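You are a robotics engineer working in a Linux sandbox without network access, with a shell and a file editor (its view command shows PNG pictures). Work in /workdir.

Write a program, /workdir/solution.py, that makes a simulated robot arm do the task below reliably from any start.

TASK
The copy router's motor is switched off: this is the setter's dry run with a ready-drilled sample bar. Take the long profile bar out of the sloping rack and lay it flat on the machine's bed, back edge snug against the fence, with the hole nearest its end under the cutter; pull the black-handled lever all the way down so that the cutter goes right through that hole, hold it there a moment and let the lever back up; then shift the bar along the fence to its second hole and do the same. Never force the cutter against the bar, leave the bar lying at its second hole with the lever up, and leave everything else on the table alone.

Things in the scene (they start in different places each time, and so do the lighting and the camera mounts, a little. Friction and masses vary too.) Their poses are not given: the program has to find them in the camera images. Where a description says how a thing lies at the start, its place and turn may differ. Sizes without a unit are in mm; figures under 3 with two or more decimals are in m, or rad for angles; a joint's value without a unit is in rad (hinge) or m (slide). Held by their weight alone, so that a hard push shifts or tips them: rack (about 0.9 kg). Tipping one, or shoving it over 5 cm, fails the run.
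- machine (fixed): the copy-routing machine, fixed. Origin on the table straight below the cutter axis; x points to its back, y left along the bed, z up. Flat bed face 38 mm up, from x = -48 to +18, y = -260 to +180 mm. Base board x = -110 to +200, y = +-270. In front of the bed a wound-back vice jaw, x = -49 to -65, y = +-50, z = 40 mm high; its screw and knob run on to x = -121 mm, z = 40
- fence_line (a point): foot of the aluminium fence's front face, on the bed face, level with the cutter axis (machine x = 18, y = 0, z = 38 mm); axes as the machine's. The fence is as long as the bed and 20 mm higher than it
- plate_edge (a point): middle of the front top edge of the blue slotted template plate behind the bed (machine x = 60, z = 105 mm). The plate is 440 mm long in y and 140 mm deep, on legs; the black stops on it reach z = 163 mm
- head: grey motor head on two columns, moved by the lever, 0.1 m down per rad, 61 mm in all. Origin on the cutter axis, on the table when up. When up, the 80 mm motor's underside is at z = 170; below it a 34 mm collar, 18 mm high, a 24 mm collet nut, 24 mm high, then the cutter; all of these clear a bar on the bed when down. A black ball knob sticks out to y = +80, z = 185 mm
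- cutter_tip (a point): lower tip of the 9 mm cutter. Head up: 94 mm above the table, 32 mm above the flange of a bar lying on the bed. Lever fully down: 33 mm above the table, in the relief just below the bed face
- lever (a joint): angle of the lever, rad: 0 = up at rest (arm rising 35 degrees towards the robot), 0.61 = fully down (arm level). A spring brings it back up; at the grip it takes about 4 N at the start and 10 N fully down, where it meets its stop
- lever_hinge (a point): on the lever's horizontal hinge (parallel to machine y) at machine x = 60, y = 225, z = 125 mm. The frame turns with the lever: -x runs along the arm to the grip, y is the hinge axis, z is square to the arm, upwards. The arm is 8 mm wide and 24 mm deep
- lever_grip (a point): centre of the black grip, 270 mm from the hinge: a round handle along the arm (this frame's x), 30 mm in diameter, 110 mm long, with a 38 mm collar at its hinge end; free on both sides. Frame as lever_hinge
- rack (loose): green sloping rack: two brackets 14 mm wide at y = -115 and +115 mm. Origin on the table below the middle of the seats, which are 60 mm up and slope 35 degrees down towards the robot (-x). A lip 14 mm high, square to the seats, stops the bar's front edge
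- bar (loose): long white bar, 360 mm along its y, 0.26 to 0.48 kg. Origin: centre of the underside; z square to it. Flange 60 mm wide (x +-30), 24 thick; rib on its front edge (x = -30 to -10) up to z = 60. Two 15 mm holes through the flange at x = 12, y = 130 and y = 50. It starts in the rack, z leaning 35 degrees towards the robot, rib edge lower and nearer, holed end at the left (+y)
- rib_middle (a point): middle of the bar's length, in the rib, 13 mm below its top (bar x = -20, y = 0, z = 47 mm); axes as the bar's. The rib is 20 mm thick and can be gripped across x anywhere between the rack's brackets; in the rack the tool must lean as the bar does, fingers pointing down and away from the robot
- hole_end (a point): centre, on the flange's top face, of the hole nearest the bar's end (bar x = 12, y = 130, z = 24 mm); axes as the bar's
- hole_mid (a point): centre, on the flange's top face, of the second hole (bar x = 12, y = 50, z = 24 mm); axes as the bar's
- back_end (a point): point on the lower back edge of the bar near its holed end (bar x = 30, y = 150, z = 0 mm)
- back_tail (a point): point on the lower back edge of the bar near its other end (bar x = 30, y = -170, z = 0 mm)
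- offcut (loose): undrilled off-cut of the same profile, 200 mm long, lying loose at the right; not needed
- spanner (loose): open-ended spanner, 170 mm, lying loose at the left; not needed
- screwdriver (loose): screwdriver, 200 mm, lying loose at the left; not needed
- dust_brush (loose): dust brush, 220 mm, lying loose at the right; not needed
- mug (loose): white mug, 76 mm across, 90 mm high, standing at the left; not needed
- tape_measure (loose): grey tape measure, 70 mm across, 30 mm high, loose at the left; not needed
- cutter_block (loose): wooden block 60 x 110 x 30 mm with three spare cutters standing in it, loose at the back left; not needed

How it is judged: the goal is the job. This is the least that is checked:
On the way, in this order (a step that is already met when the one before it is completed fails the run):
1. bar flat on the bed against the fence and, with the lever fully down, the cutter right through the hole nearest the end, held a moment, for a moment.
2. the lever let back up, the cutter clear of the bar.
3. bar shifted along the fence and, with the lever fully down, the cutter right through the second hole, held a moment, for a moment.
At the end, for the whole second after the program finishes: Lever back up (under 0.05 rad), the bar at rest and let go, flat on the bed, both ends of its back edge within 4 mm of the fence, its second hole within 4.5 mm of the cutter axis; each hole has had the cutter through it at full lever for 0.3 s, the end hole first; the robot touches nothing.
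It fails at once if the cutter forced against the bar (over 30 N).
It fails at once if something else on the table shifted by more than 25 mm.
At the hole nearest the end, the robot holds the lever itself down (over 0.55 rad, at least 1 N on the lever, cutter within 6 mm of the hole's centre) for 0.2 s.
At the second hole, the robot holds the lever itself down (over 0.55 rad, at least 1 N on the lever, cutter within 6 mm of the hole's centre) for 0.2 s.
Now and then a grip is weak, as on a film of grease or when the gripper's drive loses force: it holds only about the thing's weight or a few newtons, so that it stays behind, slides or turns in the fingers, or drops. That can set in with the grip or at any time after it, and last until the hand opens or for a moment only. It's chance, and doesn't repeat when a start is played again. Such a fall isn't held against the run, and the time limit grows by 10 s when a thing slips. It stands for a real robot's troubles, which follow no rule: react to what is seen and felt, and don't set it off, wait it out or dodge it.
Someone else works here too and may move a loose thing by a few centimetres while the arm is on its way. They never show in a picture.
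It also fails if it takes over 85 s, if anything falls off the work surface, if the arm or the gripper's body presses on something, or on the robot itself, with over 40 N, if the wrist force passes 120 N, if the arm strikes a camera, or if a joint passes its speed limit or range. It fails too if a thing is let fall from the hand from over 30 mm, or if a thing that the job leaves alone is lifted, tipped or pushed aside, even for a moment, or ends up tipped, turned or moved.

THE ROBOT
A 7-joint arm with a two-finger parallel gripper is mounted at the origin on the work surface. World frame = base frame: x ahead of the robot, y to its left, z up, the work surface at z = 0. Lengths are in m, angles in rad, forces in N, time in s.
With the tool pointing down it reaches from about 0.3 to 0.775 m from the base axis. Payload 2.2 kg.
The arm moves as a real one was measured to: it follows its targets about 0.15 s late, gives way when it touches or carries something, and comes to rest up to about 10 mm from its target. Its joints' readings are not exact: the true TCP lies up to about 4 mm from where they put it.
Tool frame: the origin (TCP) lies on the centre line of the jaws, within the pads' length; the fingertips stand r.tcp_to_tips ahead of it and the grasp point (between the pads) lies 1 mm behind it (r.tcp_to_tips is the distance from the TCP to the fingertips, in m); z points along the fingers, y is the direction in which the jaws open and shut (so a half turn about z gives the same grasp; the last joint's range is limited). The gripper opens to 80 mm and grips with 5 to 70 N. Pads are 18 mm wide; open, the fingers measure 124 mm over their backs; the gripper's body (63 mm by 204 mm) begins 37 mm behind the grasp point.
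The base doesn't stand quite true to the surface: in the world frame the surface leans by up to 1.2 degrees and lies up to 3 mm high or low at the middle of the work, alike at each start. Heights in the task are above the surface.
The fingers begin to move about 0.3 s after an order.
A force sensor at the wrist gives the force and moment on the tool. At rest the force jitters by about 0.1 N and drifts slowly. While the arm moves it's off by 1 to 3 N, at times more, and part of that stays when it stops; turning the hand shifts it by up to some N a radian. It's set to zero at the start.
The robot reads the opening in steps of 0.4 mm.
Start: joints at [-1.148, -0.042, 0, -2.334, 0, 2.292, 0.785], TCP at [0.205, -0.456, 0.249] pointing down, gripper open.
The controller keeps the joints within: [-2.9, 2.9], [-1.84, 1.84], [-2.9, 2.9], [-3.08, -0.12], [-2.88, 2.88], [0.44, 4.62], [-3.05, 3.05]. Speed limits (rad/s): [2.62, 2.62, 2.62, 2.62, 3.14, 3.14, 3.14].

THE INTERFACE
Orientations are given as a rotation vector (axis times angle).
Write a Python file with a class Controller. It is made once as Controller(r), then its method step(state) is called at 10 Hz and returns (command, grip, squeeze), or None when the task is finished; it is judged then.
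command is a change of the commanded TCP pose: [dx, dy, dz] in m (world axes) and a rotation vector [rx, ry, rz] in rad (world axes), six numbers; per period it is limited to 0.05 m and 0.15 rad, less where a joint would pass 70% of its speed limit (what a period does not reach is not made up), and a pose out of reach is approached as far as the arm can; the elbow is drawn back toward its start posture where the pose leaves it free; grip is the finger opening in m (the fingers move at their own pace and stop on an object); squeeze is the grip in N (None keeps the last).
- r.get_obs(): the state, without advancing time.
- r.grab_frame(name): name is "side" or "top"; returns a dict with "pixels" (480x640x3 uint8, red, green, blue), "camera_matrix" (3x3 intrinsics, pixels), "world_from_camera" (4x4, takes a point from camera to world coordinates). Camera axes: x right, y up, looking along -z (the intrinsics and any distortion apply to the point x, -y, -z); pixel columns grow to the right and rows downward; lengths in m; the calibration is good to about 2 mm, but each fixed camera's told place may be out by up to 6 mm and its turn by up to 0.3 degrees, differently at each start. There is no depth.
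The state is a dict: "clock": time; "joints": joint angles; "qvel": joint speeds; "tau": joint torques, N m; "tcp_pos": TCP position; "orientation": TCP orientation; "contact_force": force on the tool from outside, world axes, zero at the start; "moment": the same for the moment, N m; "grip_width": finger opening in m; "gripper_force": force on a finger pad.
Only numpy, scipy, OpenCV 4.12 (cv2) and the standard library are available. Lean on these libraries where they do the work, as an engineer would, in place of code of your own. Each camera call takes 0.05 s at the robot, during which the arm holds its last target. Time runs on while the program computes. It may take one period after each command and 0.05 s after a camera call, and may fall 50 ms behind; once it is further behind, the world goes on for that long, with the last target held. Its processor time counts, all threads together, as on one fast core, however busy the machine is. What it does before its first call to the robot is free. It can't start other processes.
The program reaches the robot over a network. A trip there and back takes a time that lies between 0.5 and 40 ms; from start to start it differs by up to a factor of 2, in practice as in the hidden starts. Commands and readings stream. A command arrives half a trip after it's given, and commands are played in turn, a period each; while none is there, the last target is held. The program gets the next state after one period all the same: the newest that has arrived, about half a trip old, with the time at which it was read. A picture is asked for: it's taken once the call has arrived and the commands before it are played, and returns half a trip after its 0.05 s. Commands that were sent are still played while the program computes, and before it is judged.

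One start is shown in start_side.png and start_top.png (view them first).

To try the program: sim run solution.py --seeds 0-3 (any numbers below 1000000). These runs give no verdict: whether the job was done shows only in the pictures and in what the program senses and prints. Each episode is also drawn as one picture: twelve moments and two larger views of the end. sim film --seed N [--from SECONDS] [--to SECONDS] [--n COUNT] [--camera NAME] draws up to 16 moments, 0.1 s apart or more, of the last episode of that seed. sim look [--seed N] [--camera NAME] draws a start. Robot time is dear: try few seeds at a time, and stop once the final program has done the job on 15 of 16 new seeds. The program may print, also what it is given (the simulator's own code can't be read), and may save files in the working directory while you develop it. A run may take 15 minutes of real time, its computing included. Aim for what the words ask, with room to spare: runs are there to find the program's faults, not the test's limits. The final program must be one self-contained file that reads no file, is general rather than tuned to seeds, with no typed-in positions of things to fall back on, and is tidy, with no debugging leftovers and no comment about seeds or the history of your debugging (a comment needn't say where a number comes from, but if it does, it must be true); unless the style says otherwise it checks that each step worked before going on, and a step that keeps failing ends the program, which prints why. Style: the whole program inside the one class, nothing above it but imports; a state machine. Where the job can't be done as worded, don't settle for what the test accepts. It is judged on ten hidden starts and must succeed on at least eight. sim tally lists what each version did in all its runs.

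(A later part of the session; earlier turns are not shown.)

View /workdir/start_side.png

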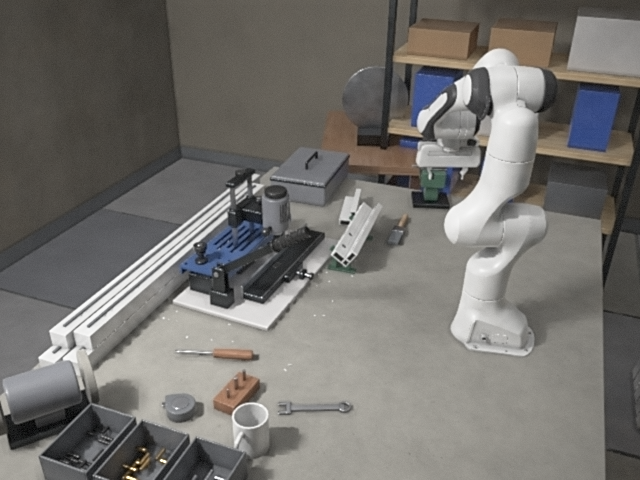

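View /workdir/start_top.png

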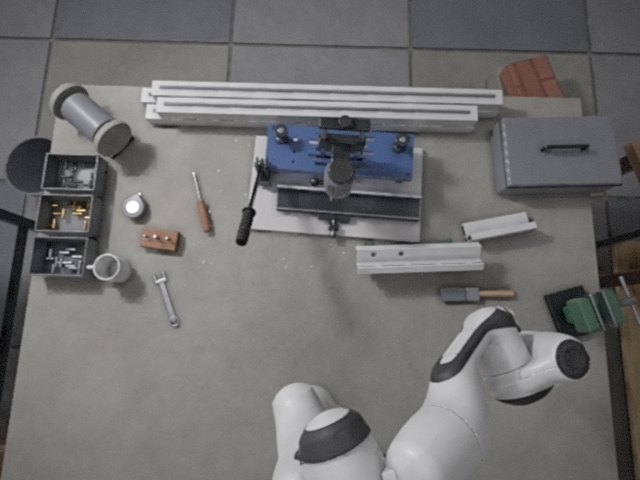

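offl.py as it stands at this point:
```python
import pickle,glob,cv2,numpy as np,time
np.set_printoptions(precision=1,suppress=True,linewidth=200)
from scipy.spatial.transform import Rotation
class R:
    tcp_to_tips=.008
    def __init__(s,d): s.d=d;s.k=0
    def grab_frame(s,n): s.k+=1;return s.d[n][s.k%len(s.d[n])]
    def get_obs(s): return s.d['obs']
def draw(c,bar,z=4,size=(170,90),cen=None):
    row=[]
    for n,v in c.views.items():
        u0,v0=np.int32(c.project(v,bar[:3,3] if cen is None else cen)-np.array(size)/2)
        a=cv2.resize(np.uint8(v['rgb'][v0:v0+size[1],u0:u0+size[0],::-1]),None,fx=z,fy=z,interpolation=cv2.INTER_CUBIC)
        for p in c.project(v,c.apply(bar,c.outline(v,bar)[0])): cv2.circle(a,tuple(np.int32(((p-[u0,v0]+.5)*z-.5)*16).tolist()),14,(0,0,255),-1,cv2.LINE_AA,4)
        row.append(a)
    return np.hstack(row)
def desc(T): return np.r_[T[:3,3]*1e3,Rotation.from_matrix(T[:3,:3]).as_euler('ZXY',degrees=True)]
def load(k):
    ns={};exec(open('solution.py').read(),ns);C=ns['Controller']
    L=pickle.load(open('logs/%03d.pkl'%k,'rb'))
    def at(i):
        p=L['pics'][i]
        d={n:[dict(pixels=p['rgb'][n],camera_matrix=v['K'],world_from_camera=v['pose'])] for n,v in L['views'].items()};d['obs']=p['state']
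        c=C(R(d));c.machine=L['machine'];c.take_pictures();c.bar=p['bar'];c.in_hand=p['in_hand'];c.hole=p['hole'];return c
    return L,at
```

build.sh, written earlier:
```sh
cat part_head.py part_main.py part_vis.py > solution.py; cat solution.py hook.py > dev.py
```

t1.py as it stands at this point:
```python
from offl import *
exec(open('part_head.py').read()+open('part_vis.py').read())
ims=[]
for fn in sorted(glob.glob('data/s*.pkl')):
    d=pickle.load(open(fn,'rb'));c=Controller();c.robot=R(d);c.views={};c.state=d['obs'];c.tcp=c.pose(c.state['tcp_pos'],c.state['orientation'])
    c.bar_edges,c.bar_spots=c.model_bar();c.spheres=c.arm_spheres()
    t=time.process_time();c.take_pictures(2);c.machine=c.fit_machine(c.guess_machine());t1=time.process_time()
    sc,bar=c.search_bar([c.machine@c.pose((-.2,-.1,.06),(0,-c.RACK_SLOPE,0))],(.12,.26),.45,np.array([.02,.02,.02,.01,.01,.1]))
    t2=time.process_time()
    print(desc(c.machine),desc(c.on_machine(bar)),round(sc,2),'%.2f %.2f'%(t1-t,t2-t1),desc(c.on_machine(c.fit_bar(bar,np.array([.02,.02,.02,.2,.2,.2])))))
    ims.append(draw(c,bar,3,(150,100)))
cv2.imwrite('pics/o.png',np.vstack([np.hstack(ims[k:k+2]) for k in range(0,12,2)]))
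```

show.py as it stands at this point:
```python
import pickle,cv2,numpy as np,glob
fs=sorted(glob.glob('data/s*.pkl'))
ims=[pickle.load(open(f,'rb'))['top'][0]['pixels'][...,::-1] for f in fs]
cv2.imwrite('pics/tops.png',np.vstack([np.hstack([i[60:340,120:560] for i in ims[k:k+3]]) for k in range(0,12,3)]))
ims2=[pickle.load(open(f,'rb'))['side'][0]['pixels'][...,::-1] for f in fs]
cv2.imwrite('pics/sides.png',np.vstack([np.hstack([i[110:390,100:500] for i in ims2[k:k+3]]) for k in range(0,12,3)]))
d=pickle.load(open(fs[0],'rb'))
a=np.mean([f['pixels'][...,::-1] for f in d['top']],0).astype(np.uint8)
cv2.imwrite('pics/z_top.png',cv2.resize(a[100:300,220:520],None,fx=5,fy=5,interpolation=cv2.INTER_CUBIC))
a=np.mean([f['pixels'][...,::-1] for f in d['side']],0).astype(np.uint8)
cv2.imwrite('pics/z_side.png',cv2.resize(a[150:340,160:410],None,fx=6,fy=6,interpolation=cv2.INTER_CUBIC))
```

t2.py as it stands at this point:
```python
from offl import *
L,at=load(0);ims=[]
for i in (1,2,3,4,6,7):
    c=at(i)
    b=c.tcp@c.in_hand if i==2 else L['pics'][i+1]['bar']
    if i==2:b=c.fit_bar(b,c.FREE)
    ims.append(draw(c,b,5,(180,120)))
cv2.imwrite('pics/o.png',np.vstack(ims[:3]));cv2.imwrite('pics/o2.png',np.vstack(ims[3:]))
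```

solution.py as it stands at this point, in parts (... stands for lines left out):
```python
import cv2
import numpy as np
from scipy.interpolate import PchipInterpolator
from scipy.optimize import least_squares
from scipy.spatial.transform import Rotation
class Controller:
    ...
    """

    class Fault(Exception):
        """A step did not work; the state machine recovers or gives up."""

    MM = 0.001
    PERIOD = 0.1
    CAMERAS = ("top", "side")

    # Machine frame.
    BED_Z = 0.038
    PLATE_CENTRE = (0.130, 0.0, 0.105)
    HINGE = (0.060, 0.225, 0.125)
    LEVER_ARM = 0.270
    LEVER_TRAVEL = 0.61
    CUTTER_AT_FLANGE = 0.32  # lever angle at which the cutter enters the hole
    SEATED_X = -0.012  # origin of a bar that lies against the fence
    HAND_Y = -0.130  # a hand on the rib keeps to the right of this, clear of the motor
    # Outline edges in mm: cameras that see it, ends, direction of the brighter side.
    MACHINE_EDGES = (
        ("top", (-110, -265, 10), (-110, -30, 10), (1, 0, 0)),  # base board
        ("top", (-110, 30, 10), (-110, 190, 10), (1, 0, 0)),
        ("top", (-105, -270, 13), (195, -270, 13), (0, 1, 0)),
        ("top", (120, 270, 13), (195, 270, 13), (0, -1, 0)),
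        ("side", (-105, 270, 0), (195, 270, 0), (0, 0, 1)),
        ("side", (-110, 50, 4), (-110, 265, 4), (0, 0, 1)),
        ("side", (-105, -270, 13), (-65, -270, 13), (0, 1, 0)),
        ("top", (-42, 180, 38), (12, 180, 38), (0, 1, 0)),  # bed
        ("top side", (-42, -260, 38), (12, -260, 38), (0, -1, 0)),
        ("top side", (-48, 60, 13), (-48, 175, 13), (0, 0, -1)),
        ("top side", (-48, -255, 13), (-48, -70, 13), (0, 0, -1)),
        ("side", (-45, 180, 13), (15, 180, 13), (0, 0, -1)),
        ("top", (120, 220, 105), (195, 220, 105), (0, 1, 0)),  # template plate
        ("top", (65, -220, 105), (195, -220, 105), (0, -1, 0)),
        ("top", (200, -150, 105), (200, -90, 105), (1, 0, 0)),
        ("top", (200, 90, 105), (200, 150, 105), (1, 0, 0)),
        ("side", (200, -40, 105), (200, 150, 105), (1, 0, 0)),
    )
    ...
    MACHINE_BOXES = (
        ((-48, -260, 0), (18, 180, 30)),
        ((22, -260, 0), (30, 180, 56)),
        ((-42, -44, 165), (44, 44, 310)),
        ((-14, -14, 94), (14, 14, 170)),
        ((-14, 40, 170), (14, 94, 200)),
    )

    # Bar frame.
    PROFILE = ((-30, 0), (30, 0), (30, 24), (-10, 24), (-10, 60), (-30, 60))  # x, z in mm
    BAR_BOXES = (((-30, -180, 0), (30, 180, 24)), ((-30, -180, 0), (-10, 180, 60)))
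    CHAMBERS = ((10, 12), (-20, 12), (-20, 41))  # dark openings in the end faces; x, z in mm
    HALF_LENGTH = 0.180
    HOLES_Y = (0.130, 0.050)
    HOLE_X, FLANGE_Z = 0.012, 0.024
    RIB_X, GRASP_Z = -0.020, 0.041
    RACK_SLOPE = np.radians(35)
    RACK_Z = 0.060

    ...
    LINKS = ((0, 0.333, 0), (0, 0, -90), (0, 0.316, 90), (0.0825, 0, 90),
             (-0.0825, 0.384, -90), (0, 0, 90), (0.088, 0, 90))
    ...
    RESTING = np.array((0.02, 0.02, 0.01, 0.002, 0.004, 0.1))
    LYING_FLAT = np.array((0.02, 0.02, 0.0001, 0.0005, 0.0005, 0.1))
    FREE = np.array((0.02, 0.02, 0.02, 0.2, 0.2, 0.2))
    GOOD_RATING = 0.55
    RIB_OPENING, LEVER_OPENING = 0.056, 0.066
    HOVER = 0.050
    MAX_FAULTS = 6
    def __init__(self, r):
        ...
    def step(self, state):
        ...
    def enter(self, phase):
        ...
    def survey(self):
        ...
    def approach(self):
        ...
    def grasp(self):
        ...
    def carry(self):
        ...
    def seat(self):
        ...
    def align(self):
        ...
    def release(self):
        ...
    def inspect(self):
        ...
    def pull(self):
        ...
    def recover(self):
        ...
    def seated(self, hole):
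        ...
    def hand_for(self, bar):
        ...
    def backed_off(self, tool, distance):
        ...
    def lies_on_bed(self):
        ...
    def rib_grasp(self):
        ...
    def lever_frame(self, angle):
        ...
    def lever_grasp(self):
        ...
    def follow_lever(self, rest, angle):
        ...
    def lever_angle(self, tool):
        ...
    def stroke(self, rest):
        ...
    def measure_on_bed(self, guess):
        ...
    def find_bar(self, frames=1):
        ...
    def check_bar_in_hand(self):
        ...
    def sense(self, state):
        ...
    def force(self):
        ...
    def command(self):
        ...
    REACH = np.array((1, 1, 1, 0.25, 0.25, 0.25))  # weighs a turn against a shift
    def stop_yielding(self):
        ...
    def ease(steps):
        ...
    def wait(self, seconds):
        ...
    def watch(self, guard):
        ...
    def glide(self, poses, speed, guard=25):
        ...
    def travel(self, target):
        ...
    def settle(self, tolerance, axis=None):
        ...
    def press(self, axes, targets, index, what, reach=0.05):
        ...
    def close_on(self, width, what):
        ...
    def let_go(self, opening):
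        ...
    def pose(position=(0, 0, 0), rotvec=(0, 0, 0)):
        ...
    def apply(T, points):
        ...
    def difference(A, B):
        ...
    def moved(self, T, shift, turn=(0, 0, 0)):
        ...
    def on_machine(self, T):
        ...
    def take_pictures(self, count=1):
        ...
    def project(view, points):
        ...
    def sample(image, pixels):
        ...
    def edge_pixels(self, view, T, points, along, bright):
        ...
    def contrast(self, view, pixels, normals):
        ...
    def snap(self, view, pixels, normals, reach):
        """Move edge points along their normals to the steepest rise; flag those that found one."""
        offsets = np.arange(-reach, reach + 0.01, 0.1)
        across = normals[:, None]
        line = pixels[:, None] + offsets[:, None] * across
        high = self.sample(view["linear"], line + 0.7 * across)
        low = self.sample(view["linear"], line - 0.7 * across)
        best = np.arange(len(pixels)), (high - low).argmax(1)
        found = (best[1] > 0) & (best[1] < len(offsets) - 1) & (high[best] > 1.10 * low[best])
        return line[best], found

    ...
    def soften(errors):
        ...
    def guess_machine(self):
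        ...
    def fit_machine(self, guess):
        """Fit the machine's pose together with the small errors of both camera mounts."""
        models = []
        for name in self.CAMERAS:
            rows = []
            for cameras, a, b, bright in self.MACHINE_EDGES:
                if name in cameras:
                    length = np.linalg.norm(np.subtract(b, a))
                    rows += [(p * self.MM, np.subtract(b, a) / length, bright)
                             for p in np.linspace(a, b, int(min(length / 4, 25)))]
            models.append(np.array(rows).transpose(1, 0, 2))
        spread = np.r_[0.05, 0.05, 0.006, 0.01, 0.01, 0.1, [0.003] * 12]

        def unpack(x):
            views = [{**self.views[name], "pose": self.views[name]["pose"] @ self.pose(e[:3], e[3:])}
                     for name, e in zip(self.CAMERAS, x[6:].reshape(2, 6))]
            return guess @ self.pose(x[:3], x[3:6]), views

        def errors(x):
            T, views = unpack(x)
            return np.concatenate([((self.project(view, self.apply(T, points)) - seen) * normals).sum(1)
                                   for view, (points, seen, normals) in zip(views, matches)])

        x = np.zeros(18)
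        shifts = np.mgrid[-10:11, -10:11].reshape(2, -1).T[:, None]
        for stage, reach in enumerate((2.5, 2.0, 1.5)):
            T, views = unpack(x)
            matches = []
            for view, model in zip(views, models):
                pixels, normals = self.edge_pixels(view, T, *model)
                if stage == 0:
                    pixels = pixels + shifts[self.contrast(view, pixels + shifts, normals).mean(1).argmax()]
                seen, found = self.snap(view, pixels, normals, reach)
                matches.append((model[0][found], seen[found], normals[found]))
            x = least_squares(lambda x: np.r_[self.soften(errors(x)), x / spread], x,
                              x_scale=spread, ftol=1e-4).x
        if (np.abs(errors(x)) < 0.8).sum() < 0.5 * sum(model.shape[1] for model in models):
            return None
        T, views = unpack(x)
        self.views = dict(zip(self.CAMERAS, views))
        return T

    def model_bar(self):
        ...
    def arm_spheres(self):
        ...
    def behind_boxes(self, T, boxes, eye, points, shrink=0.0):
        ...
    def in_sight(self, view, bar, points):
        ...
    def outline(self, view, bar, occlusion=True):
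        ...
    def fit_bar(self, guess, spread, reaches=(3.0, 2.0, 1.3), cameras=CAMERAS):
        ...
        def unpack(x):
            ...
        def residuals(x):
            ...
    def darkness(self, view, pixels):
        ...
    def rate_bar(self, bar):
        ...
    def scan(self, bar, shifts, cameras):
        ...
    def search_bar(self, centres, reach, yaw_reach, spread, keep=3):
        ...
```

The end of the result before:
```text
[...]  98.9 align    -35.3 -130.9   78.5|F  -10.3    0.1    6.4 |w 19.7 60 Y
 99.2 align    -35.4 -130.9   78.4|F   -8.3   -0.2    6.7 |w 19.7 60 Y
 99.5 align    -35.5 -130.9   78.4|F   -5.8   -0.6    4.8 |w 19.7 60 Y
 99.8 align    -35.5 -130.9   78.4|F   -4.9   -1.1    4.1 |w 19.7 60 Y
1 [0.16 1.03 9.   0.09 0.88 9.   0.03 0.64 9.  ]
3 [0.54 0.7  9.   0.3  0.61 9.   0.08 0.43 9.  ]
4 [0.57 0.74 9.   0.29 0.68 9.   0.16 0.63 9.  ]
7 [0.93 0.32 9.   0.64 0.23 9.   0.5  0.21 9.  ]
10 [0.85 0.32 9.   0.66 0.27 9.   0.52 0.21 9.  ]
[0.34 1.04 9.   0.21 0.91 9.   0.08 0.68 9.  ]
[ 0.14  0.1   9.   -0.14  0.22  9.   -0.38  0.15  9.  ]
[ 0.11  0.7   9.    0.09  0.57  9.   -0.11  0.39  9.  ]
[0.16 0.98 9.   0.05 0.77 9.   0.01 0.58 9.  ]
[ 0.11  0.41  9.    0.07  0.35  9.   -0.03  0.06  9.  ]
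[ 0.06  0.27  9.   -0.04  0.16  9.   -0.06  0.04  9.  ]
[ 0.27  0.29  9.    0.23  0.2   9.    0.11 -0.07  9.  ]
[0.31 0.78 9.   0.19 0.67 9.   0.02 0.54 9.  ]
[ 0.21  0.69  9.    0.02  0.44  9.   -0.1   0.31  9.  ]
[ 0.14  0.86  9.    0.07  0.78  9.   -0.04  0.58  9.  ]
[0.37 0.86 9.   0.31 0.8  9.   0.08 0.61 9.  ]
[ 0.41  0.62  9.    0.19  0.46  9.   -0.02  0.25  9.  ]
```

```bash
cd /workdir; python3 - <<'E'
s=open('part_vis.py').read()
s=s.replace("        return line[best], found","        return line[best] + self.EDGE_BLEED * normals, found")
open('part_vis.py','w').write(s)
s=open('part_head.py').read()
s=s.replace('''    CAMERAS = ("top", "side")
''','''    CAMERAS = ("top", "side")
    EDGE_BLEED = 0.3  # pixels by which a bright face spreads over its edge
''')
open('part_head.py','w').write(s)
E
sh build.sh; cat > t5.py <<'E'
from offl import *
import re
np.set_printoptions(precision=2)
D=[pickle.load(open(fn,'rb')) for fn in sorted(glob.glob('data/s*.pkl'))]
for t in (12,14,16):
 for bl in (0,.2,.35,.5):
  ns={};exec(open('solution.py').read().replace(', 13)',', %d)'%t).replace(', 10), ',', %d), '%(t-3)).replace('BLEED = 0.3','BLEED = %f'%bl),ns);O=[]
  for d in D:
    c=ns['Controller'](R(d));list(c.survey());b=c.fit_bar(c.bar,c.FREE)
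    O.append(np.r_[desc(c.machine)[[2,4,5]],desc(c.on_machine(b))[[2,4,5]],c.rate_bar(b)])
  print(t,bl,np.mean(O,0),np.std(O,0))
E
python3 t5.py
```

```text
12 0 [ -4.14   0.18   0.49  57.84  -0.93 -34.74   0.9 ] [2.22 0.21 0.23 0.97 0.31 0.72 0.05]
12 0.2 [ -3.82   0.11   0.5   57.5   -0.55 -33.15   0.9 ] [2.06 0.14 0.24 1.17 0.23 0.53 0.06]
Traceback (most recent call last):
  File "/workdir/t5.py", line 9, in <module>
    c=ns['Controller'](R(d));list(c.survey());b=c.fit_bar(c.bar,c.FREE)
                             ~~~~^^^^^^^^^^^^
  File "<string>", line 139, in survey
Controller.Fault: the machine is not to be seen
```

```bash
cd /workdir; cat > t6.py <<'E'
from offl import *
np.set_printoptions(precision=2)
D=[pickle.load(open(fn,'rb')) for fn in sorted(glob.glob('data/s*.pkl'))]
for bl in (0,.3):
  ns={};exec(open('solution.py').read().replace('BLEED = 0.3','BLEED = %f'%bl).replace("        if (np.abs(errors(x)) < 0.8).sum() <","        self.dbg=errors(x),matches,models\n        if 0 and 1 <"),ns);rows=[]
  for d in D:
    c=ns['Controller'](R(d));c.take_pictures(2);M=c.fit_machine(c.guess_machine());e,m,mod=c.dbg
    row=[];k=0
    for name,(P,seen,n) in zip(c.CAMERAS,m):
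        ee=e[k:k+len(P)];k+=len(P)
        for cams,a,b,_ in c.MACHINE_EDGES:
            if name in cams:
                on=np.all((P*1e3>=np.minimum(a,b)-.01)&(P*1e3<=np.maximum(a,b)+.01),1);row.append(np.median(ee[on]) if on.sum()>3 else np.nan)
    rows.append(row);print(bl,round((abs(e)<.8).sum()/sum(x.shape[1] for x in mod),2),end='; ')
  print()
  names=[(name,a,b) for name in c.CAMERAS for cams,a,b,_ in c.MACHINE_EDGES if name in cams]
  for nme,r in zip(names,np.array(rows).T): print(' '.join('%5.2f'%v for v in r),'| %5.2f'%np.nanmedian(r) if not np.all(np.isnan(r)) else '',nme)
E
python3 t6.py
```

```text
0 0.9; 0 0.64; 0 0.92; 0 0.84; 0 0.92; 0 0.75; 0 0.94; 0 0.85; 0 0.92; 0 0.72; 0 0.85; 0 0.89; 
 0.09 -0.29 -0.10  0.32 -0.01 -0.12  0.13 -0.00  0.19 -0.11 -0.02 -0.01 | -0.01 ('top', (-110, -265, 10), (-110, -30, 10))
 0.19 -0.35  0.02  0.10 -0.04 -0.21  0.13  0.21 -0.09 -0.15  0.00  0.10 |  0.01 ('top', (-110, 30, 10), (-110, 190, 10))
 0.21  0.03  0.19  0.10  0.20  0.20  0.21  0.32  0.09  0.30  0.30  0.04 |  0.20 ('top', (-105, -270, 13), (195, -270, 13))
 0.10 -0.27  0.14  0.16  0.09 -0.17  0.13 -0.21  0.09  0.14  0.07  0.16 |  0.10 ('top', (120, 270, 13), (195, 270, 13))
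 0.01 -0.19  0.09 -0.01  0.18 -0.02  0.21 -0.08  0.12 -0.04  0.30  0.10 |  0.05 ('top', (-42, 180, 38), (12, 180, 38))
 0.19  0.24  0.31  0.31  0.40  0.47  0.68  0.17  0.56  0.29  0.49  0.46 |  0.35 ('top', (-42, -260, 38), (12, -260, 38))
 0.21 -0.27  0.08  0.30  0.14 -0.38  0.08  0.19 -0.21 -0.54 -0.00  0.10 |  0.08 ('top', (-48, 60, 13), (-48, 175, 13))
 0.10 -0.31  0.00  0.28  0.11 -0.12 -0.02  0.21  0.11 -0.10  0.01  0.01 |  0.01 ('top', (-48, -255, 13), (-48, -70, 13))
 0.16  0.23 -0.13  0.20  0.01 -0.03 -0.01 -0.20 -0.08  0.09 -0.00  0.14 |  0.00 ('top', (120, 220, 105), (195, 220, 105))
 0.08 -0.09 -0.19 -0.02 -0.01  0.08 -0.00  0.09 -0.09 -0.04  0.10  0.01 | -0.00 ('top', (65, -220, 105), (195, -220, 105))
-0.01   nan  0.09  0.21  0.38 -1.46 -0.08 -0.01 -0.88  0.35  0.09 -0.11 | -0.01 ('top', (200, -150, 105), (200, -90, 105))
-0.12   nan  0.21  0.09  0.10   nan  0.11  0.22  0.33   nan -0.20  0.01 |  0.10 ('top', (200, 90, 105), (200, 150, 105))
-0.01   nan -0.01  0.07  0.02 -0.16 -0.03 -0.22  0.06 -0.66 -0.03  0.05 | -0.01 ('side', (-105, 270, 0), (195, 270, 0))
-0.33 -1.44 -0.87 -0.95 -0.36 -0.28 -0.71 -0.08 -0.48 -0.40 -1.28 -0.70 | -0.59 ('side', (-110, 50, 4), (-110, 265, 4))
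 0.59  0.08  0.33  0.47  0.26  0.47  0.36  0.06  0.20  0.04  0.59  0.31 |  0.32 ('side', (-105, -270, 13), (-65, -270, 13))
 0.30  0.63  0.22  0.30  0.42  0.45  0.18  0.74  0.10  0.11  0.31  0.42 |  0.31 ('side', (-42, -260, 38), (12, -260, 38))
-0.46 -0.07 -0.11 -0.13 -0.76 -1.13 -0.13  0.08 -0.13 -0.86 -0.11 -0.39 | -0.13 ('side', (-48, 60, 13), (-48, 175, 13))
 0.07  0.06  0.10  0.01 -0.01 -0.14  0.04  0.09  0.08 -0.07  0.00  0.00 |  0.02 ('side', (-48, -255, 13), (-48, -70, 13))
 0.01  0.08 -0.01  0.08  0.10 -0.21  0.04 -1.37  0.14 -0.15 -0.06  0.02 |  0.01 ('side', (-45, 180, 13), (15, 180, 13))
 1.10  0.10  0.57  0.76 -0.34 -0.53  0.61  0.66  0.54  0.70 -0.47 -1.16 |  0.56 ('side', (200, -40, 105), (200, 150, 105))
0.3 0.87; 0.3 0.59; 0.3 0.89; 0.3 0.87; 0.3 0.86; 0.3 0.69; 0.3 0.89; 0.3 0.86; 0.3 0.86; 0.3 0.65; 0.3 0.83; 0.3 0.83; 
-0.14 -0.62 -0.40 -0.09 -0.40 -0.48 -0.30 -0.32 -0.10 -0.42 -0.30 -0.31 | -0.31 ('top', (-110, -265, 10), (-110, -30, 10))
-0.04 -0.47 -0.29 -0.09 -0.31 -0.22 -0.10  0.01 -0.30 -0.10 -0.22 -0.19 | -0.21 ('top', (-110, 30, 10), (-110, 190, 10))
-0.19 -0.30 -0.18 -0.24 -0.19  0.03 -0.18 -0.26 -0.13 -0.13 -0.09 -0.40 | -0.19 ('top', (-105, -270, 13), (195, -270, 13))
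-0.27 -0.71 -0.11 -0.16 -0.19 -0.53 -0.25 -0.46 -0.28 -0.38 -0.26 -0.28 | -0.27 ('top', (120, 270, 13), (195, 270, 13))
-0.30 -0.33 -0.09 -0.13  0.08 -0.01  0.01 -0.17 -0.01 -0.02  0.09 -0.10 | -0.05 ('top', (-42, 180, 38), (12, 180, 38))
-0.06 -0.08  0.08  0.02  0.10  0.18  0.30  0.12  0.13 -0.08  0.19  0.21 |  0.11 ('top', (-42, -260, 38), (12, -260, 38))
-0.16 -0.81 -0.31 -0.10 -0.29 -0.98 -0.21 -0.20 -0.70 -1.09 -0.39 -0.30 | -0.31 ('top', (-48, 60, 13), (-48, 175, 13))
-0.20 -0.61 -0.30 -0.01 -0.19 -0.41 -0.29 -0.09 -0.20 -0.47 -0.50 -0.29 | -0.29 ('top', (-48, -255, 13), (-48, -70, 13))
-0.16 -0.09 -0.29 -0.03 -0.27 -0.31 -0.16 -0.33 -0.41 -0.18 -0.28 -0.07 | -0.22 ('top', (120, 220, 105), (195, 220, 105))
-0.10 -0.29 -0.41 -0.22 -0.20 -0.08 -0.20 -0.15 -0.38 -0.06 -0.22 -0.19 | -0.20 ('top', (65, -220, 105), (195, -220, 105))
-0.17   nan -0.10 -0.00 -0.02 -1.71 -0.31 -0.20 -1.19  0.39 -0.10 -0.21 | -0.17 ('top', (200, -150, 105), (200, -90, 105))
-0.29   nan  0.01 -0.02 -0.02   nan  0.00  0.05  0.20 -1.40 -0.32 -0.09 | -0.02 ('top', (200, 90, 105), (200, 150, 105))
-0.22   nan -0.20 -0.18 -0.21 -0.23 -0.23 -1.98 -0.19 -0.55 -0.18 -0.25 | -0.22 ('side', (-105, 270, 0), (195, 270, 0))
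-1.11   nan -1.59 -1.60 -0.49 -0.35 -1.39 -0.58 -1.20 -0.38 -1.86 -1.41 | -1.20 ('side', (-110, 50, 4), (-110, 265, 4))
 0.24  0.02  0.04  0.12  0.11  0.30 -0.02  0.13 -0.01 -0.11  0.24  0.06 |  0.08 ('side', (-105, -270, 13), (-65, -270, 13))
 0.12  0.34  0.01  0.02  0.09  0.13 -0.01 -0.00 -0.15 -0.27  0.22  0.11 |  0.05 ('side', (-42, -260, 38), (12, -260, 38))
-0.33 -0.08 -0.10 -0.03 -1.21 -1.65 -0.09 -0.11 -0.09 -1.42  0.01 -0.27 | -0.10 ('side', (-48, 60, 13), (-48, 175, 13))
 0.18  0.09  0.09  0.04 -0.11 -0.30  0.11 -0.12  0.09  0.00  0.00  0.03 |  0.03 ('side', (-48, -255, 13), (-48, -70, 13))
-0.27  0.04 -0.30 -0.42 -0.20 -0.54 -0.34 -0.18 -0.23 -0.55 -0.30 -0.22 | -0.28 ('side', (-45, 180, 13), (15, 180, 13))
 0.56 -0.29  0.19  0.19 -0.30 -0.62  0.22  0.09  0.17  0.94 -0.95 -0.91 |  0.13 ('side', (200, -40, 105), (200, 150, 105))
```

```bash
cd /workdir; sed -i 's/EDGE_BLEED = 0.3/EDGE_BLEED = 0.1/' part_head.py; sed -i 's/< 0.5 \* sum(model/< 0.4 * sum(model/' part_vis.py; sh build.sh; cat > t5.py <<'E'
from offl import *
import re
np.set_printoptions(precision=2)
D=[pickle.load(open(fn,'rb')) for fn in sorted(glob.glob('data/s*.pkl'))]
for t,hl,drop in ((13,180,0),(13,181,0),(13,181,1),(15,181,1),(11,181,1)):
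  src=open('solution.py').read()
  if drop: src=src.replace('        ("side", (-110, 50, 4), (-110, 265, 4), (0, 0, 1)),\n','')
  ns={};exec(src.replace(', 13)',', %d)'%t).replace(', 10), ',', %d), '%(t-3)).replace('HALF_LENGTH = 0.180','HALF_LENGTH = %f'%(hl/1e3)),ns);O=[];ims=[]
  for k,d in enumerate(D):
    c=ns['Controller'](R(d));list(c.survey());b=c.fit_bar(c.bar,c.FREE)
    O.append(np.r_[desc(c.machine)[[2,4,5]],desc(c.on_machine(b))[[2,4,5]],c.rate_bar(b)])
    if k in (1,5,9) and t==13:
        row=[]
        for n,v in c.views.items():
            u0,v0=np.int32(c.project(v,c.apply(c.machine,(.04,0.03*(n=='side'),.05)))-[110,80]);z=4
            a=cv2.resize(np.uint8(v['rgb'][v0:v0+160,u0:u0+220,::-1]),None,fx=z,fy=z,interpolation=cv2.INTER_CUBIC)
            for cams,p,q,_ in c.MACHINE_EDGES:
                if n in cams: cv2.polylines(a,[np.int32(((c.project(v,c.apply(c.machine,np.array([p,q])/1e3))-[u0,v0]+.5)*z-.5)*16)],False,(0,0,255),1,cv2.LINE_AA,4)
            row.append(a)
        ims.append(np.hstack(row))
  if ims: cv2.imwrite('pics/o.png',np.vstack(ims))
  print(t,hl,drop,np.mean(O,0),np.std(O,0))
E
python3 t5.py
```

View /workdir/pics/o.png

```text
13 180 0 [ -4.4    0.11   0.47  58.44  -0.69 -33.78   0.9 ] [2.12 0.13 0.25 1.11 0.21 0.54 0.05]
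13 181 0 [ -4.4    0.11   0.47  58.09  -0.42 -33.75   0.9 ] [2.12 0.13 0.25 1.2  0.2  0.44 0.06]
13 181 1 [ -4.76   0.08   0.36  58.23  -0.38 -33.68   0.9 ] [2.48 0.1  0.21 1.08 0.22 0.51 0.05]
Traceback (most recent call last):
  File "/workdir/t5.py", line 10, in <module>
    c=ns['Controller'](R(d));list(c.survey());b=c.fit_bar(c.bar,c.FREE)
                             ~~~~^^^^^^^^^^^^
  File "<string>", line 142, in survey
Controller.Fault: no bar in front of the machine
```

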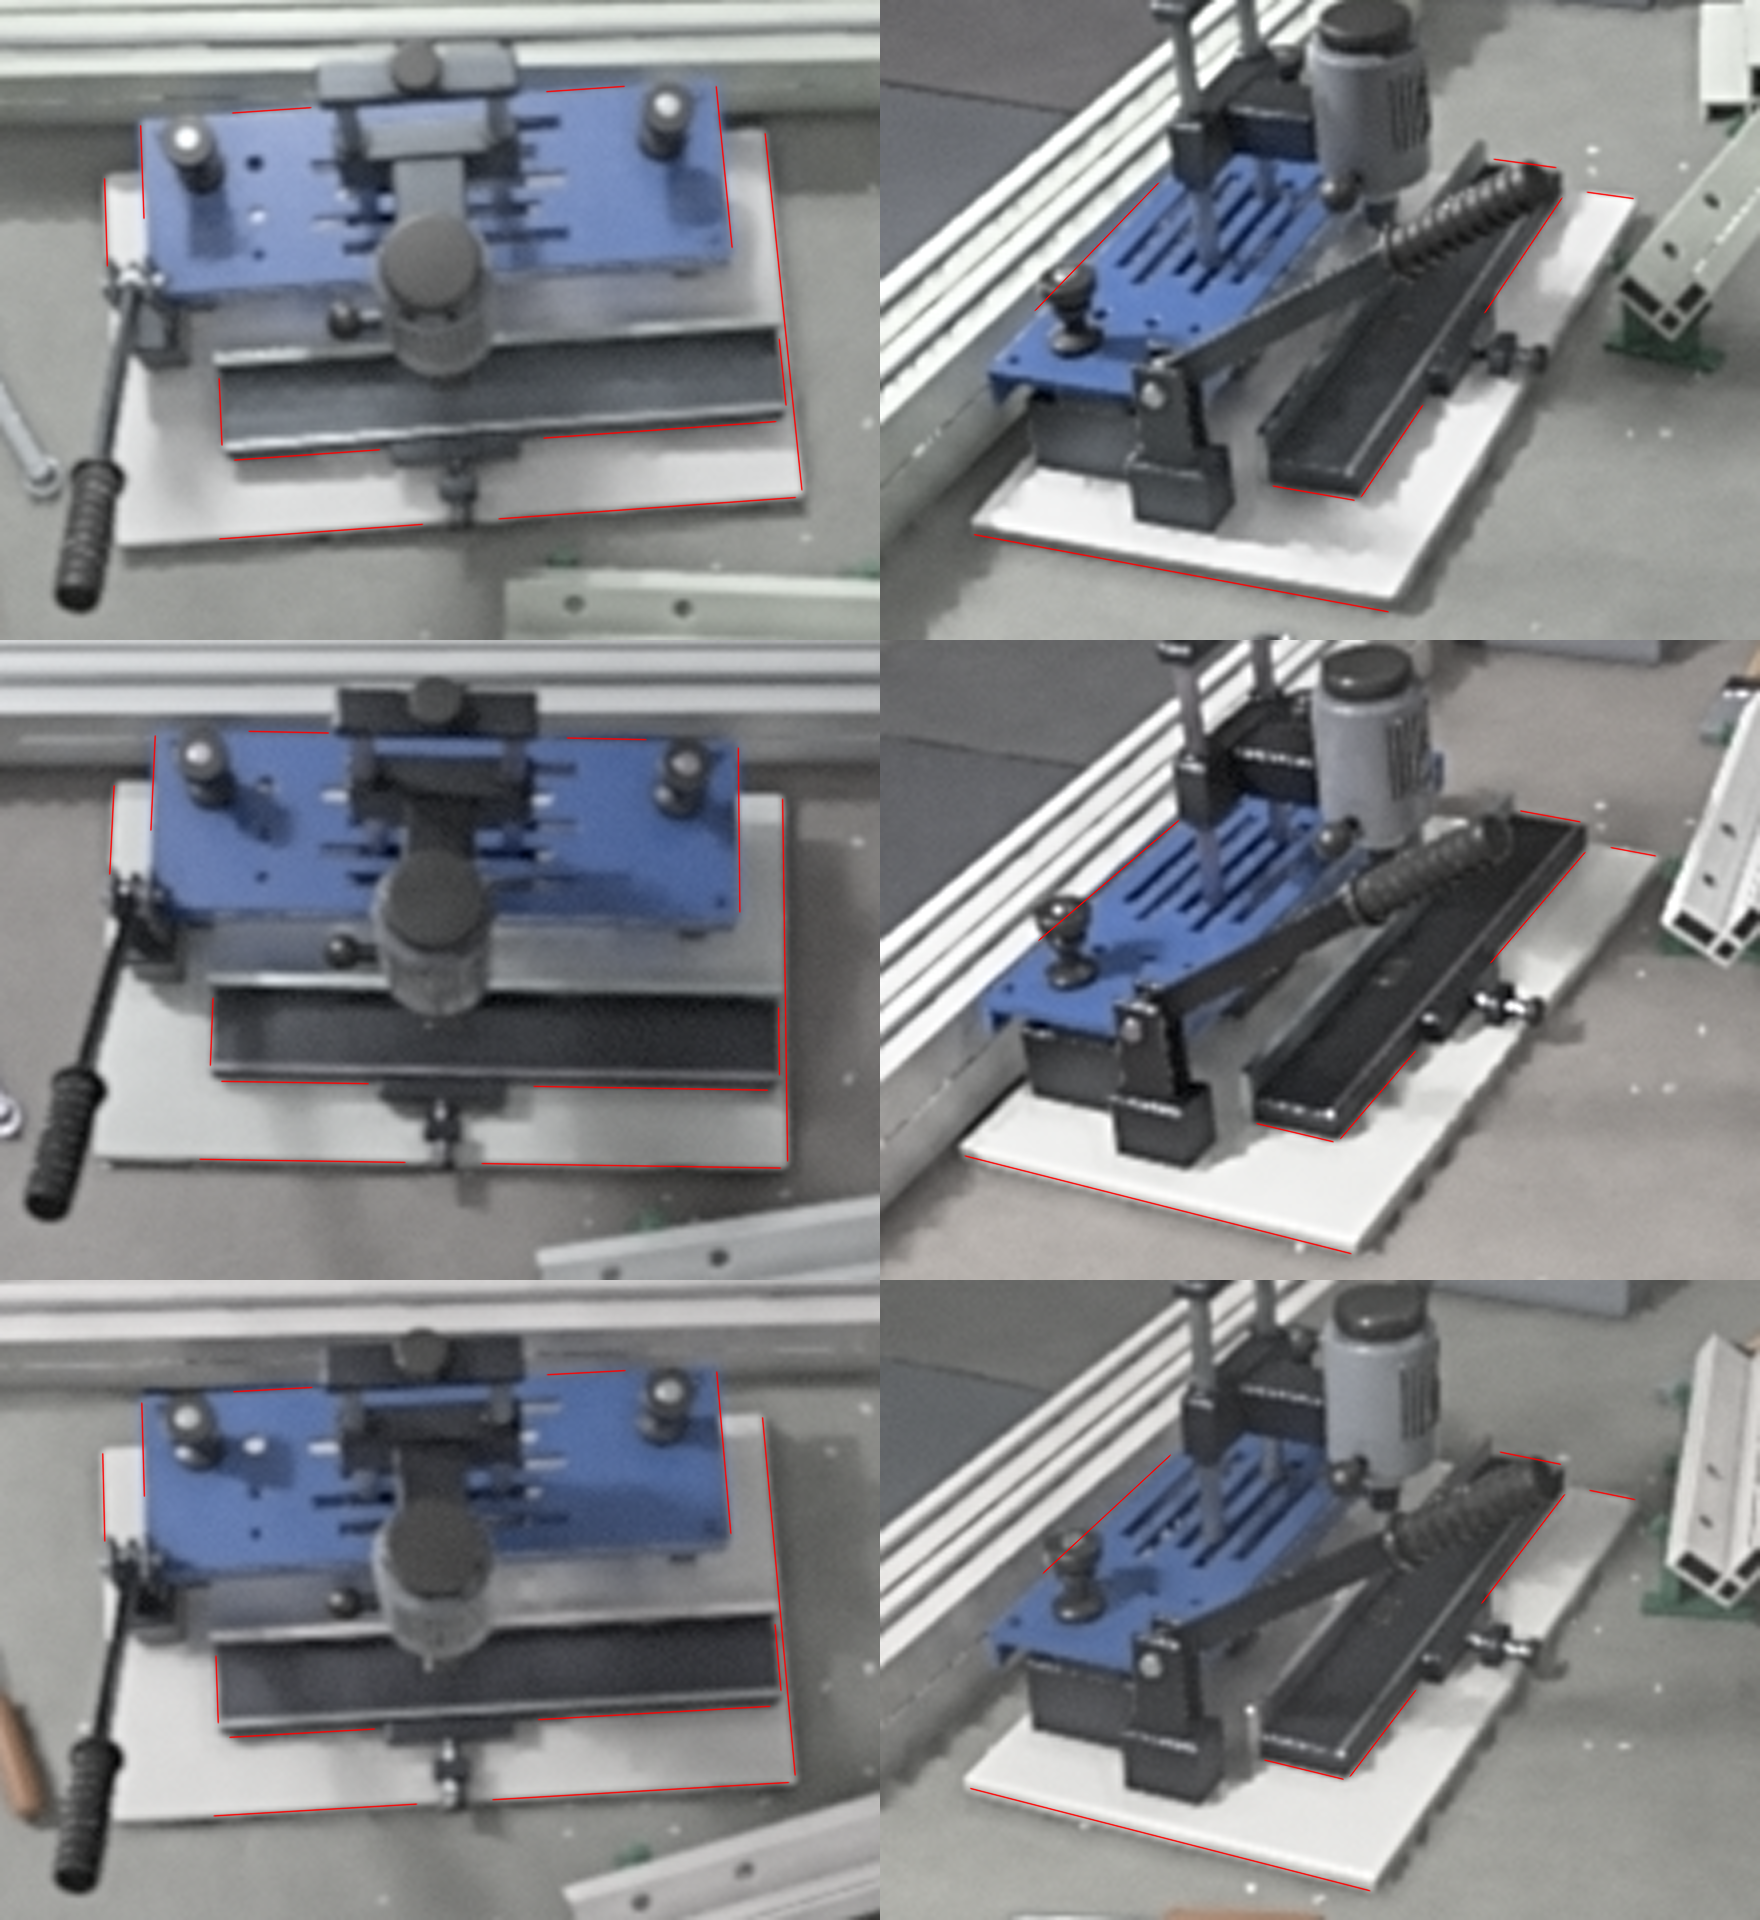

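```bash
cd /workdir; sed -i 's/HALF_LENGTH = 0.180/HALF_LENGTH = 0.181  # as the cameras see it/' part_head.py; sh build.sh; cat > t7.py <<'E'
from offl import *
np.set_printoptions(precision=1)
D=[pickle.load(open(fn,'rb')) for fn in sorted(glob.glob('data/s*.pkl'))]
ns={};exec(open('solution.py').read(),ns);rng=np.random.default_rng(0)
for k,d in enumerate(D):
    c=ns['Controller'](R(d));c.take_pictures(2);V=c.views;g=c.guess_machine();M0=c.fit_machine(g);ref=c.views;O=[]
    pts=np.array([[0,.15,.04],[0,-.25,.04],[-.2,-.2,.06],[0,0,.06]])
    for i in range(8):
        c.views=V;M=c.fit_machine(g@c.pose(np.r_[rng.normal(0,.004,2),0],(0,0,rng.normal(0,.012))))
        O.append([9,9] if M is None else [abs(c.project(c.views[n],c.apply(M,pts))-c.project(ref[n],c.apply(M0,pts))).max() for n in V])
    print(k,desc(np.linalg.inv(M0)@g)[[0,1,3]],np.array(O).T.ravel())
E
python3 t7.py
```

```text
0 [-1.3  0.4  1. ] [0.1 0.  0.  0.  0.  0.  0.  0.  0.1 0.1 0.1 0.1 0.  0.  0.  0. ]
1 [-4.9 -3.   0.6] [0.  0.1 0.1 0.  0.  0.1 0.  0.6 0.  0.  0.1 0.  0.  0.  0.  2.1]
2 [-5.6  1.3  0.6] [0.  0.  0.  0.  0.  0.  0.  0.  0.1 0.  0.  0.  0.  0.  0.  0. ]
3 [-6.2  5.6 -0.3] [0.  0.  0.  0.  0.  0.  0.  0.  0.  0.1 0.1 0.1 0.  0.  0.1 0.1]
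4 [-9.5 -3.9  1.2] [0.  0.  0.  0.  0.  0.  5.  0.  0.1 0.1 0.  0.  0.1 0.  0.2 0.1]
5 [-7.8 -5.1  1.3] [0.1 0.  0.1 0.1 0.1 0.  0.1 0.1 0.1 0.1 0.1 0.1 0.1 0.  0.  0.1]
6 [-7.   0.4  1. ] [0. 0. 0. 0. 0. 0. 0. 0. 0. 0. 0. 0. 0. 0. 0. 0.]
7 [-7.9  2.9 -0. ] [0.  0.  0.  0.  0.  0.  0.  0.2 0.  0.  0.1 0.  0.1 0.1 0.1 1. ]
8 [-4.1  5.6  0.3] [0. 0. 0. 0. 0. 0. 0. 0. 0. 0. 0. 0. 0. 0. 0. 0.]
9 [-2.8 -4.7  0.8] [0.  0.  0.  0.  0.  0.  0.  0.1 0.  0.1 0.1 0.  0.1 0.1 0.1 0.1]
10 [-18.5  -1.    0. ] [0.  0.  0.  0.  0.  0.  0.  0.  0.1 0.  0.1 0.  0.1 0.1 0.1 0. ]
11 [-5.8 -1.   0.2] [0.  0.  0.  0.  0.  0.  0.  0.  0.  0.  0.1 0.  0.1 0.  0.2 0.1]
```

```bash
cd /workdir; python3 - <<'E'
import pickle,numpy as np
np.set_printoptions(precision=2,suppress=True,linewidth=200,floatmode='fixed')
L=pickle.load(open('logs/000.pkl','rb'))
for s in L['steps'][::2]:
    if 2.5<s['clock']<3.3 or 7.5<s['clock']<13 or 22<s['clock']<23.2 or 30.5<s['clock']<35: print('%.1f'%s['clock'],s['phase'],s['contact_force'],s['moment'],'%.4f'%s['joints'][6],s['tau'][4:])
E
```

```text
2.6 approach [ 0.76 -0.62 -0.27] [-0.10  0.83 -0.01] -0.0728 [ 0.09  1.43 -0.36]
2.8 approach [ 1.14 -0.31  0.55] [-0.07  0.79 -0.02] -0.1378 [ 0.03  1.45 -0.36]
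3.0 approach [ 0.36 -1.11  1.32] [-0.05  0.81 -0.01] -0.1852 [-0.05  1.49 -0.34]
3.2 grasp [ 0.72 -0.64  0.99] [-0.04  0.82 -0.00] -0.1954 [ 0.00  1.70 -0.29]
7.5 carry [ 1.49 -0.45 -4.12] [-0.04 -0.10  0.00] 2.0636 [-0.48  2.17  0.33]
7.7 carry [ 0.82 -0.04 -4.86] [-0.01 -0.06  0.00] 2.0839 [-0.46  2.58  0.35]
7.9 carry [ 1.18  0.27 -3.66] [-0.05 -0.19  0.00] 2.0847 [-0.52  3.70  0.20]
8.2 carry [ 0.55 -0.32 -3.80] [-0.03 -0.07  0.01] 2.0847 [-0.56  3.85  0.02]
8.4 carry [ 0.95 -0.62 -3.34] [-0.06 -0.07 -0.00] 2.0847 [-0.50  3.77 -0.17]
8.6 carry [ 0.36 -1.43 -4.22] [-0.02  0.07 -0.01] 2.0847 [-0.34  3.94 -0.27]
8.8 carry [ 0.12 -0.01 -5.51] [-0.03  0.11  0.00] 2.0847 [-0.39  4.07 -0.20]
9.0 carry [ 0.95 -0.54 -3.41] [-0.03  0.02  0.00] 2.0847 [-0.61  3.34 -0.05]
9.2 seat [ 1.17 -1.38 -4.69] [-0.04 -0.02  0.01] 2.0847 [-0.59  2.60  0.16]
9.4 seat [ 1.18 -0.54 -3.93] [-0.03  0.03 -0.00] 2.0847 [-0.58  2.66  0.27]
9.6 seat [ 1.52 -0.55 -3.73] [-0.04  0.04  0.00] 2.0850 [-0.59  2.86  0.38]
9.8 seat [ 1.18 -0.40 -4.36] [-0.03  0.03  0.00] 2.0899 [-0.59  3.07  0.37]
10.0 seat [ 0.64 -0.19 -0.54] [-0.00  0.05 -0.00] 2.0955 [-0.57  3.12  0.36]
10.2 seat [-0.14 -0.05  1.83] [ 0.03  0.28 -0.01] 2.1008 [-0.58  3.11  0.36]
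10.4 seat [ 0.32 -0.44 -1.14] [-0.06  0.16 -0.01] 2.1062 [-0.58  3.17  0.36]
10.6 seat [ 0.58 -0.80 -1.01] [-0.05  0.18 -0.00] 2.1118 [-0.57  2.99  0.36]
10.8 seat [ 0.53 -1.13 -0.93] [-0.05  0.09  0.01] 2.1176 [-0.55  2.77  0.37]
11.0 seat [-4.24 -0.11  3.81] [ 0.05  1.39 -0.24] 2.1271 [-0.76  2.75  0.12]
11.2 seat [-5.96  0.75  1.17] [ 0.13  1.58 -0.16] 2.1327 [-0.65  3.27  0.21]
11.4 align [-7.60  0.08  1.99] [ 0.15  1.99 -0.17] 2.1375 [-0.63  3.64  0.19]
11.6 align [-8.40  1.04  3.00] [ 0.25  2.04 -0.17] 2.1411 [-0.66  3.62  0.19]
11.8 align [-8.76  1.42  5.36] [ 0.36  2.21 -0.17] 2.1435 [-0.68  3.59  0.19]
12.0 release [-7.62  1.27  3.52] [ 0.29  1.96 -0.17] 2.1462 [-0.68  3.56  0.19]
12.3 release [-6.31  0.96  0.86] [ 0.22  1.63 -0.17] 2.1490 [-0.69  3.52  0.20]
12.5 release [-3.97  0.36 -1.59] [ 0.12  1.14 -0.16] 2.1511 [-0.69  3.48  0.20]
12.7 release [ 1.03 -0.44  0.18] [-0.03 -0.07  0.00] 2.1522 [-0.58  3.07  0.29]
12.9 release [ 1.00 -0.60  0.08] [-0.03 -0.04  0.00] 2.1522 [-0.59  2.83  0.32]
22.1 pull [-0.86 -0.72  8.82] [-0.77 -0.19 -1.90] 1.1925 [-1.85  2.59 -1.57]
22.3 pull [-1.55  0.07  9.36] [-0.89 -0.04 -1.95] 1.1989 [-1.92  2.76 -1.63]
22.5 pull [-8.22 -4.40 22.03] [-1.38  1.31 -1.78] 1.2042 [-1.86  3.03 -1.52]
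22.7 pull [-7.27 -3.74 23.81] [-1.01  1.16 -1.90] 1.2058 [-2.06  2.65 -1.62]
22.9 pull [-5.13 -2.10 26.19] [-0.72  0.77 -1.82] 1.2059 [-1.97  2.02 -1.63]
23.1 pull [-4.83 -2.61 29.15] [-0.65  0.66 -1.73] 1.2059 [-1.90  1.65 -1.65]
30.6 grasp [ 0.31 -0.92 -0.62] [-0.01 -0.03 -0.00] 2.0393 [-0.55  3.50  0.05]
30.8 grasp [ 1.21 -0.36  0.27] [-0.02 -0.07 -0.00] 2.0393 [-0.54  3.02  0.21]
31.0 grasp [ 1.06 -0.36 -0.30] [-0.02 -0.05  0.00] 2.0393 [-0.56  3.19  0.24]
31.2 grasp [-4.27  0.56  3.62] [ 0.08  1.12 -0.12] 2.0397 [-0.55  3.90  0.23]
31.4 seat [-4.43  0.65  4.10] [ 0.15  1.13 -0.13] 2.0401 [-0.58  3.81  0.24]
31.6 seat [-5.16  0.24  5.15] [ 0.03  1.24 -0.13] 2.0419 [-0.54  3.88  0.25]
31.8 seat [-4.20 -0.85  2.21] [-0.19  1.11 -0.13] 2.0459 [-0.52  3.96  0.22]
32.0 seat [-8.16 -0.78  3.90] [-0.09  1.81 -0.12] 2.0484 [-0.48  4.03  0.25]
32.2 align [-9.97 -0.86  5.14] [-0.09  2.16 -0.11] 2.0503 [-0.45  4.04  0.26]
32.4 align [-10.42  -3.98   5.67] [-0.63  2.27 -0.08] 2.0537 [-0.32  3.90  0.29]
32.6 align [-11.89  -6.12   9.58] [-0.99  2.43 -0.03] 2.0657 [-0.26  3.91  0.35]
32.8 align [-6.38 -4.13  4.91] [-0.82  1.48 -0.13] 2.1005 [-0.33  4.29  0.20]
33.0 align [-4.94 -1.82  2.09] [-0.64  1.04 -0.14] 2.1399 [-0.39  4.20  0.17]
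33.2 align [-2.93 -1.76  2.18] [-0.63  0.88 -0.12] 2.1663 [-0.42  4.06  0.22]
33.4 align [-4.47 -2.10  3.39] [-0.58  0.89 -0.11] 2.1830 [-0.42  4.07  0.23]
33.6 align [-4.69 -1.17  3.04] [-0.42  0.89 -0.08] 2.1857 [-0.42  4.08  0.26]
33.8 release [-4.39 -1.59  3.33] [-0.42  0.90 -0.09] 2.1857 [-0.39  4.08  0.23]
34.1 release [-3.93 -1.80  2.55] [-0.44  0.78 -0.09] 2.1857 [-0.38  4.02  0.21]
34.3 release [-2.63 -0.73  1.46] [-0.26  0.58 -0.08] 2.1857 [-0.36  3.93  0.18]
34.5 release [ 0.61 -0.42  0.21] [-0.06 -0.09 -0.00] 2.1857 [-0.35  3.41  0.16]
34.7 release [ 1.02 -0.46  0.29] [-0.02 -0.07 -0.00] 2.1857 [-0.34  3.50  0.15]
34.9 release [ 0.92  0.16 -0.73] [-0.01 -0.04  0.00] 2.1857 [-0.34  3.54  0.15]
```

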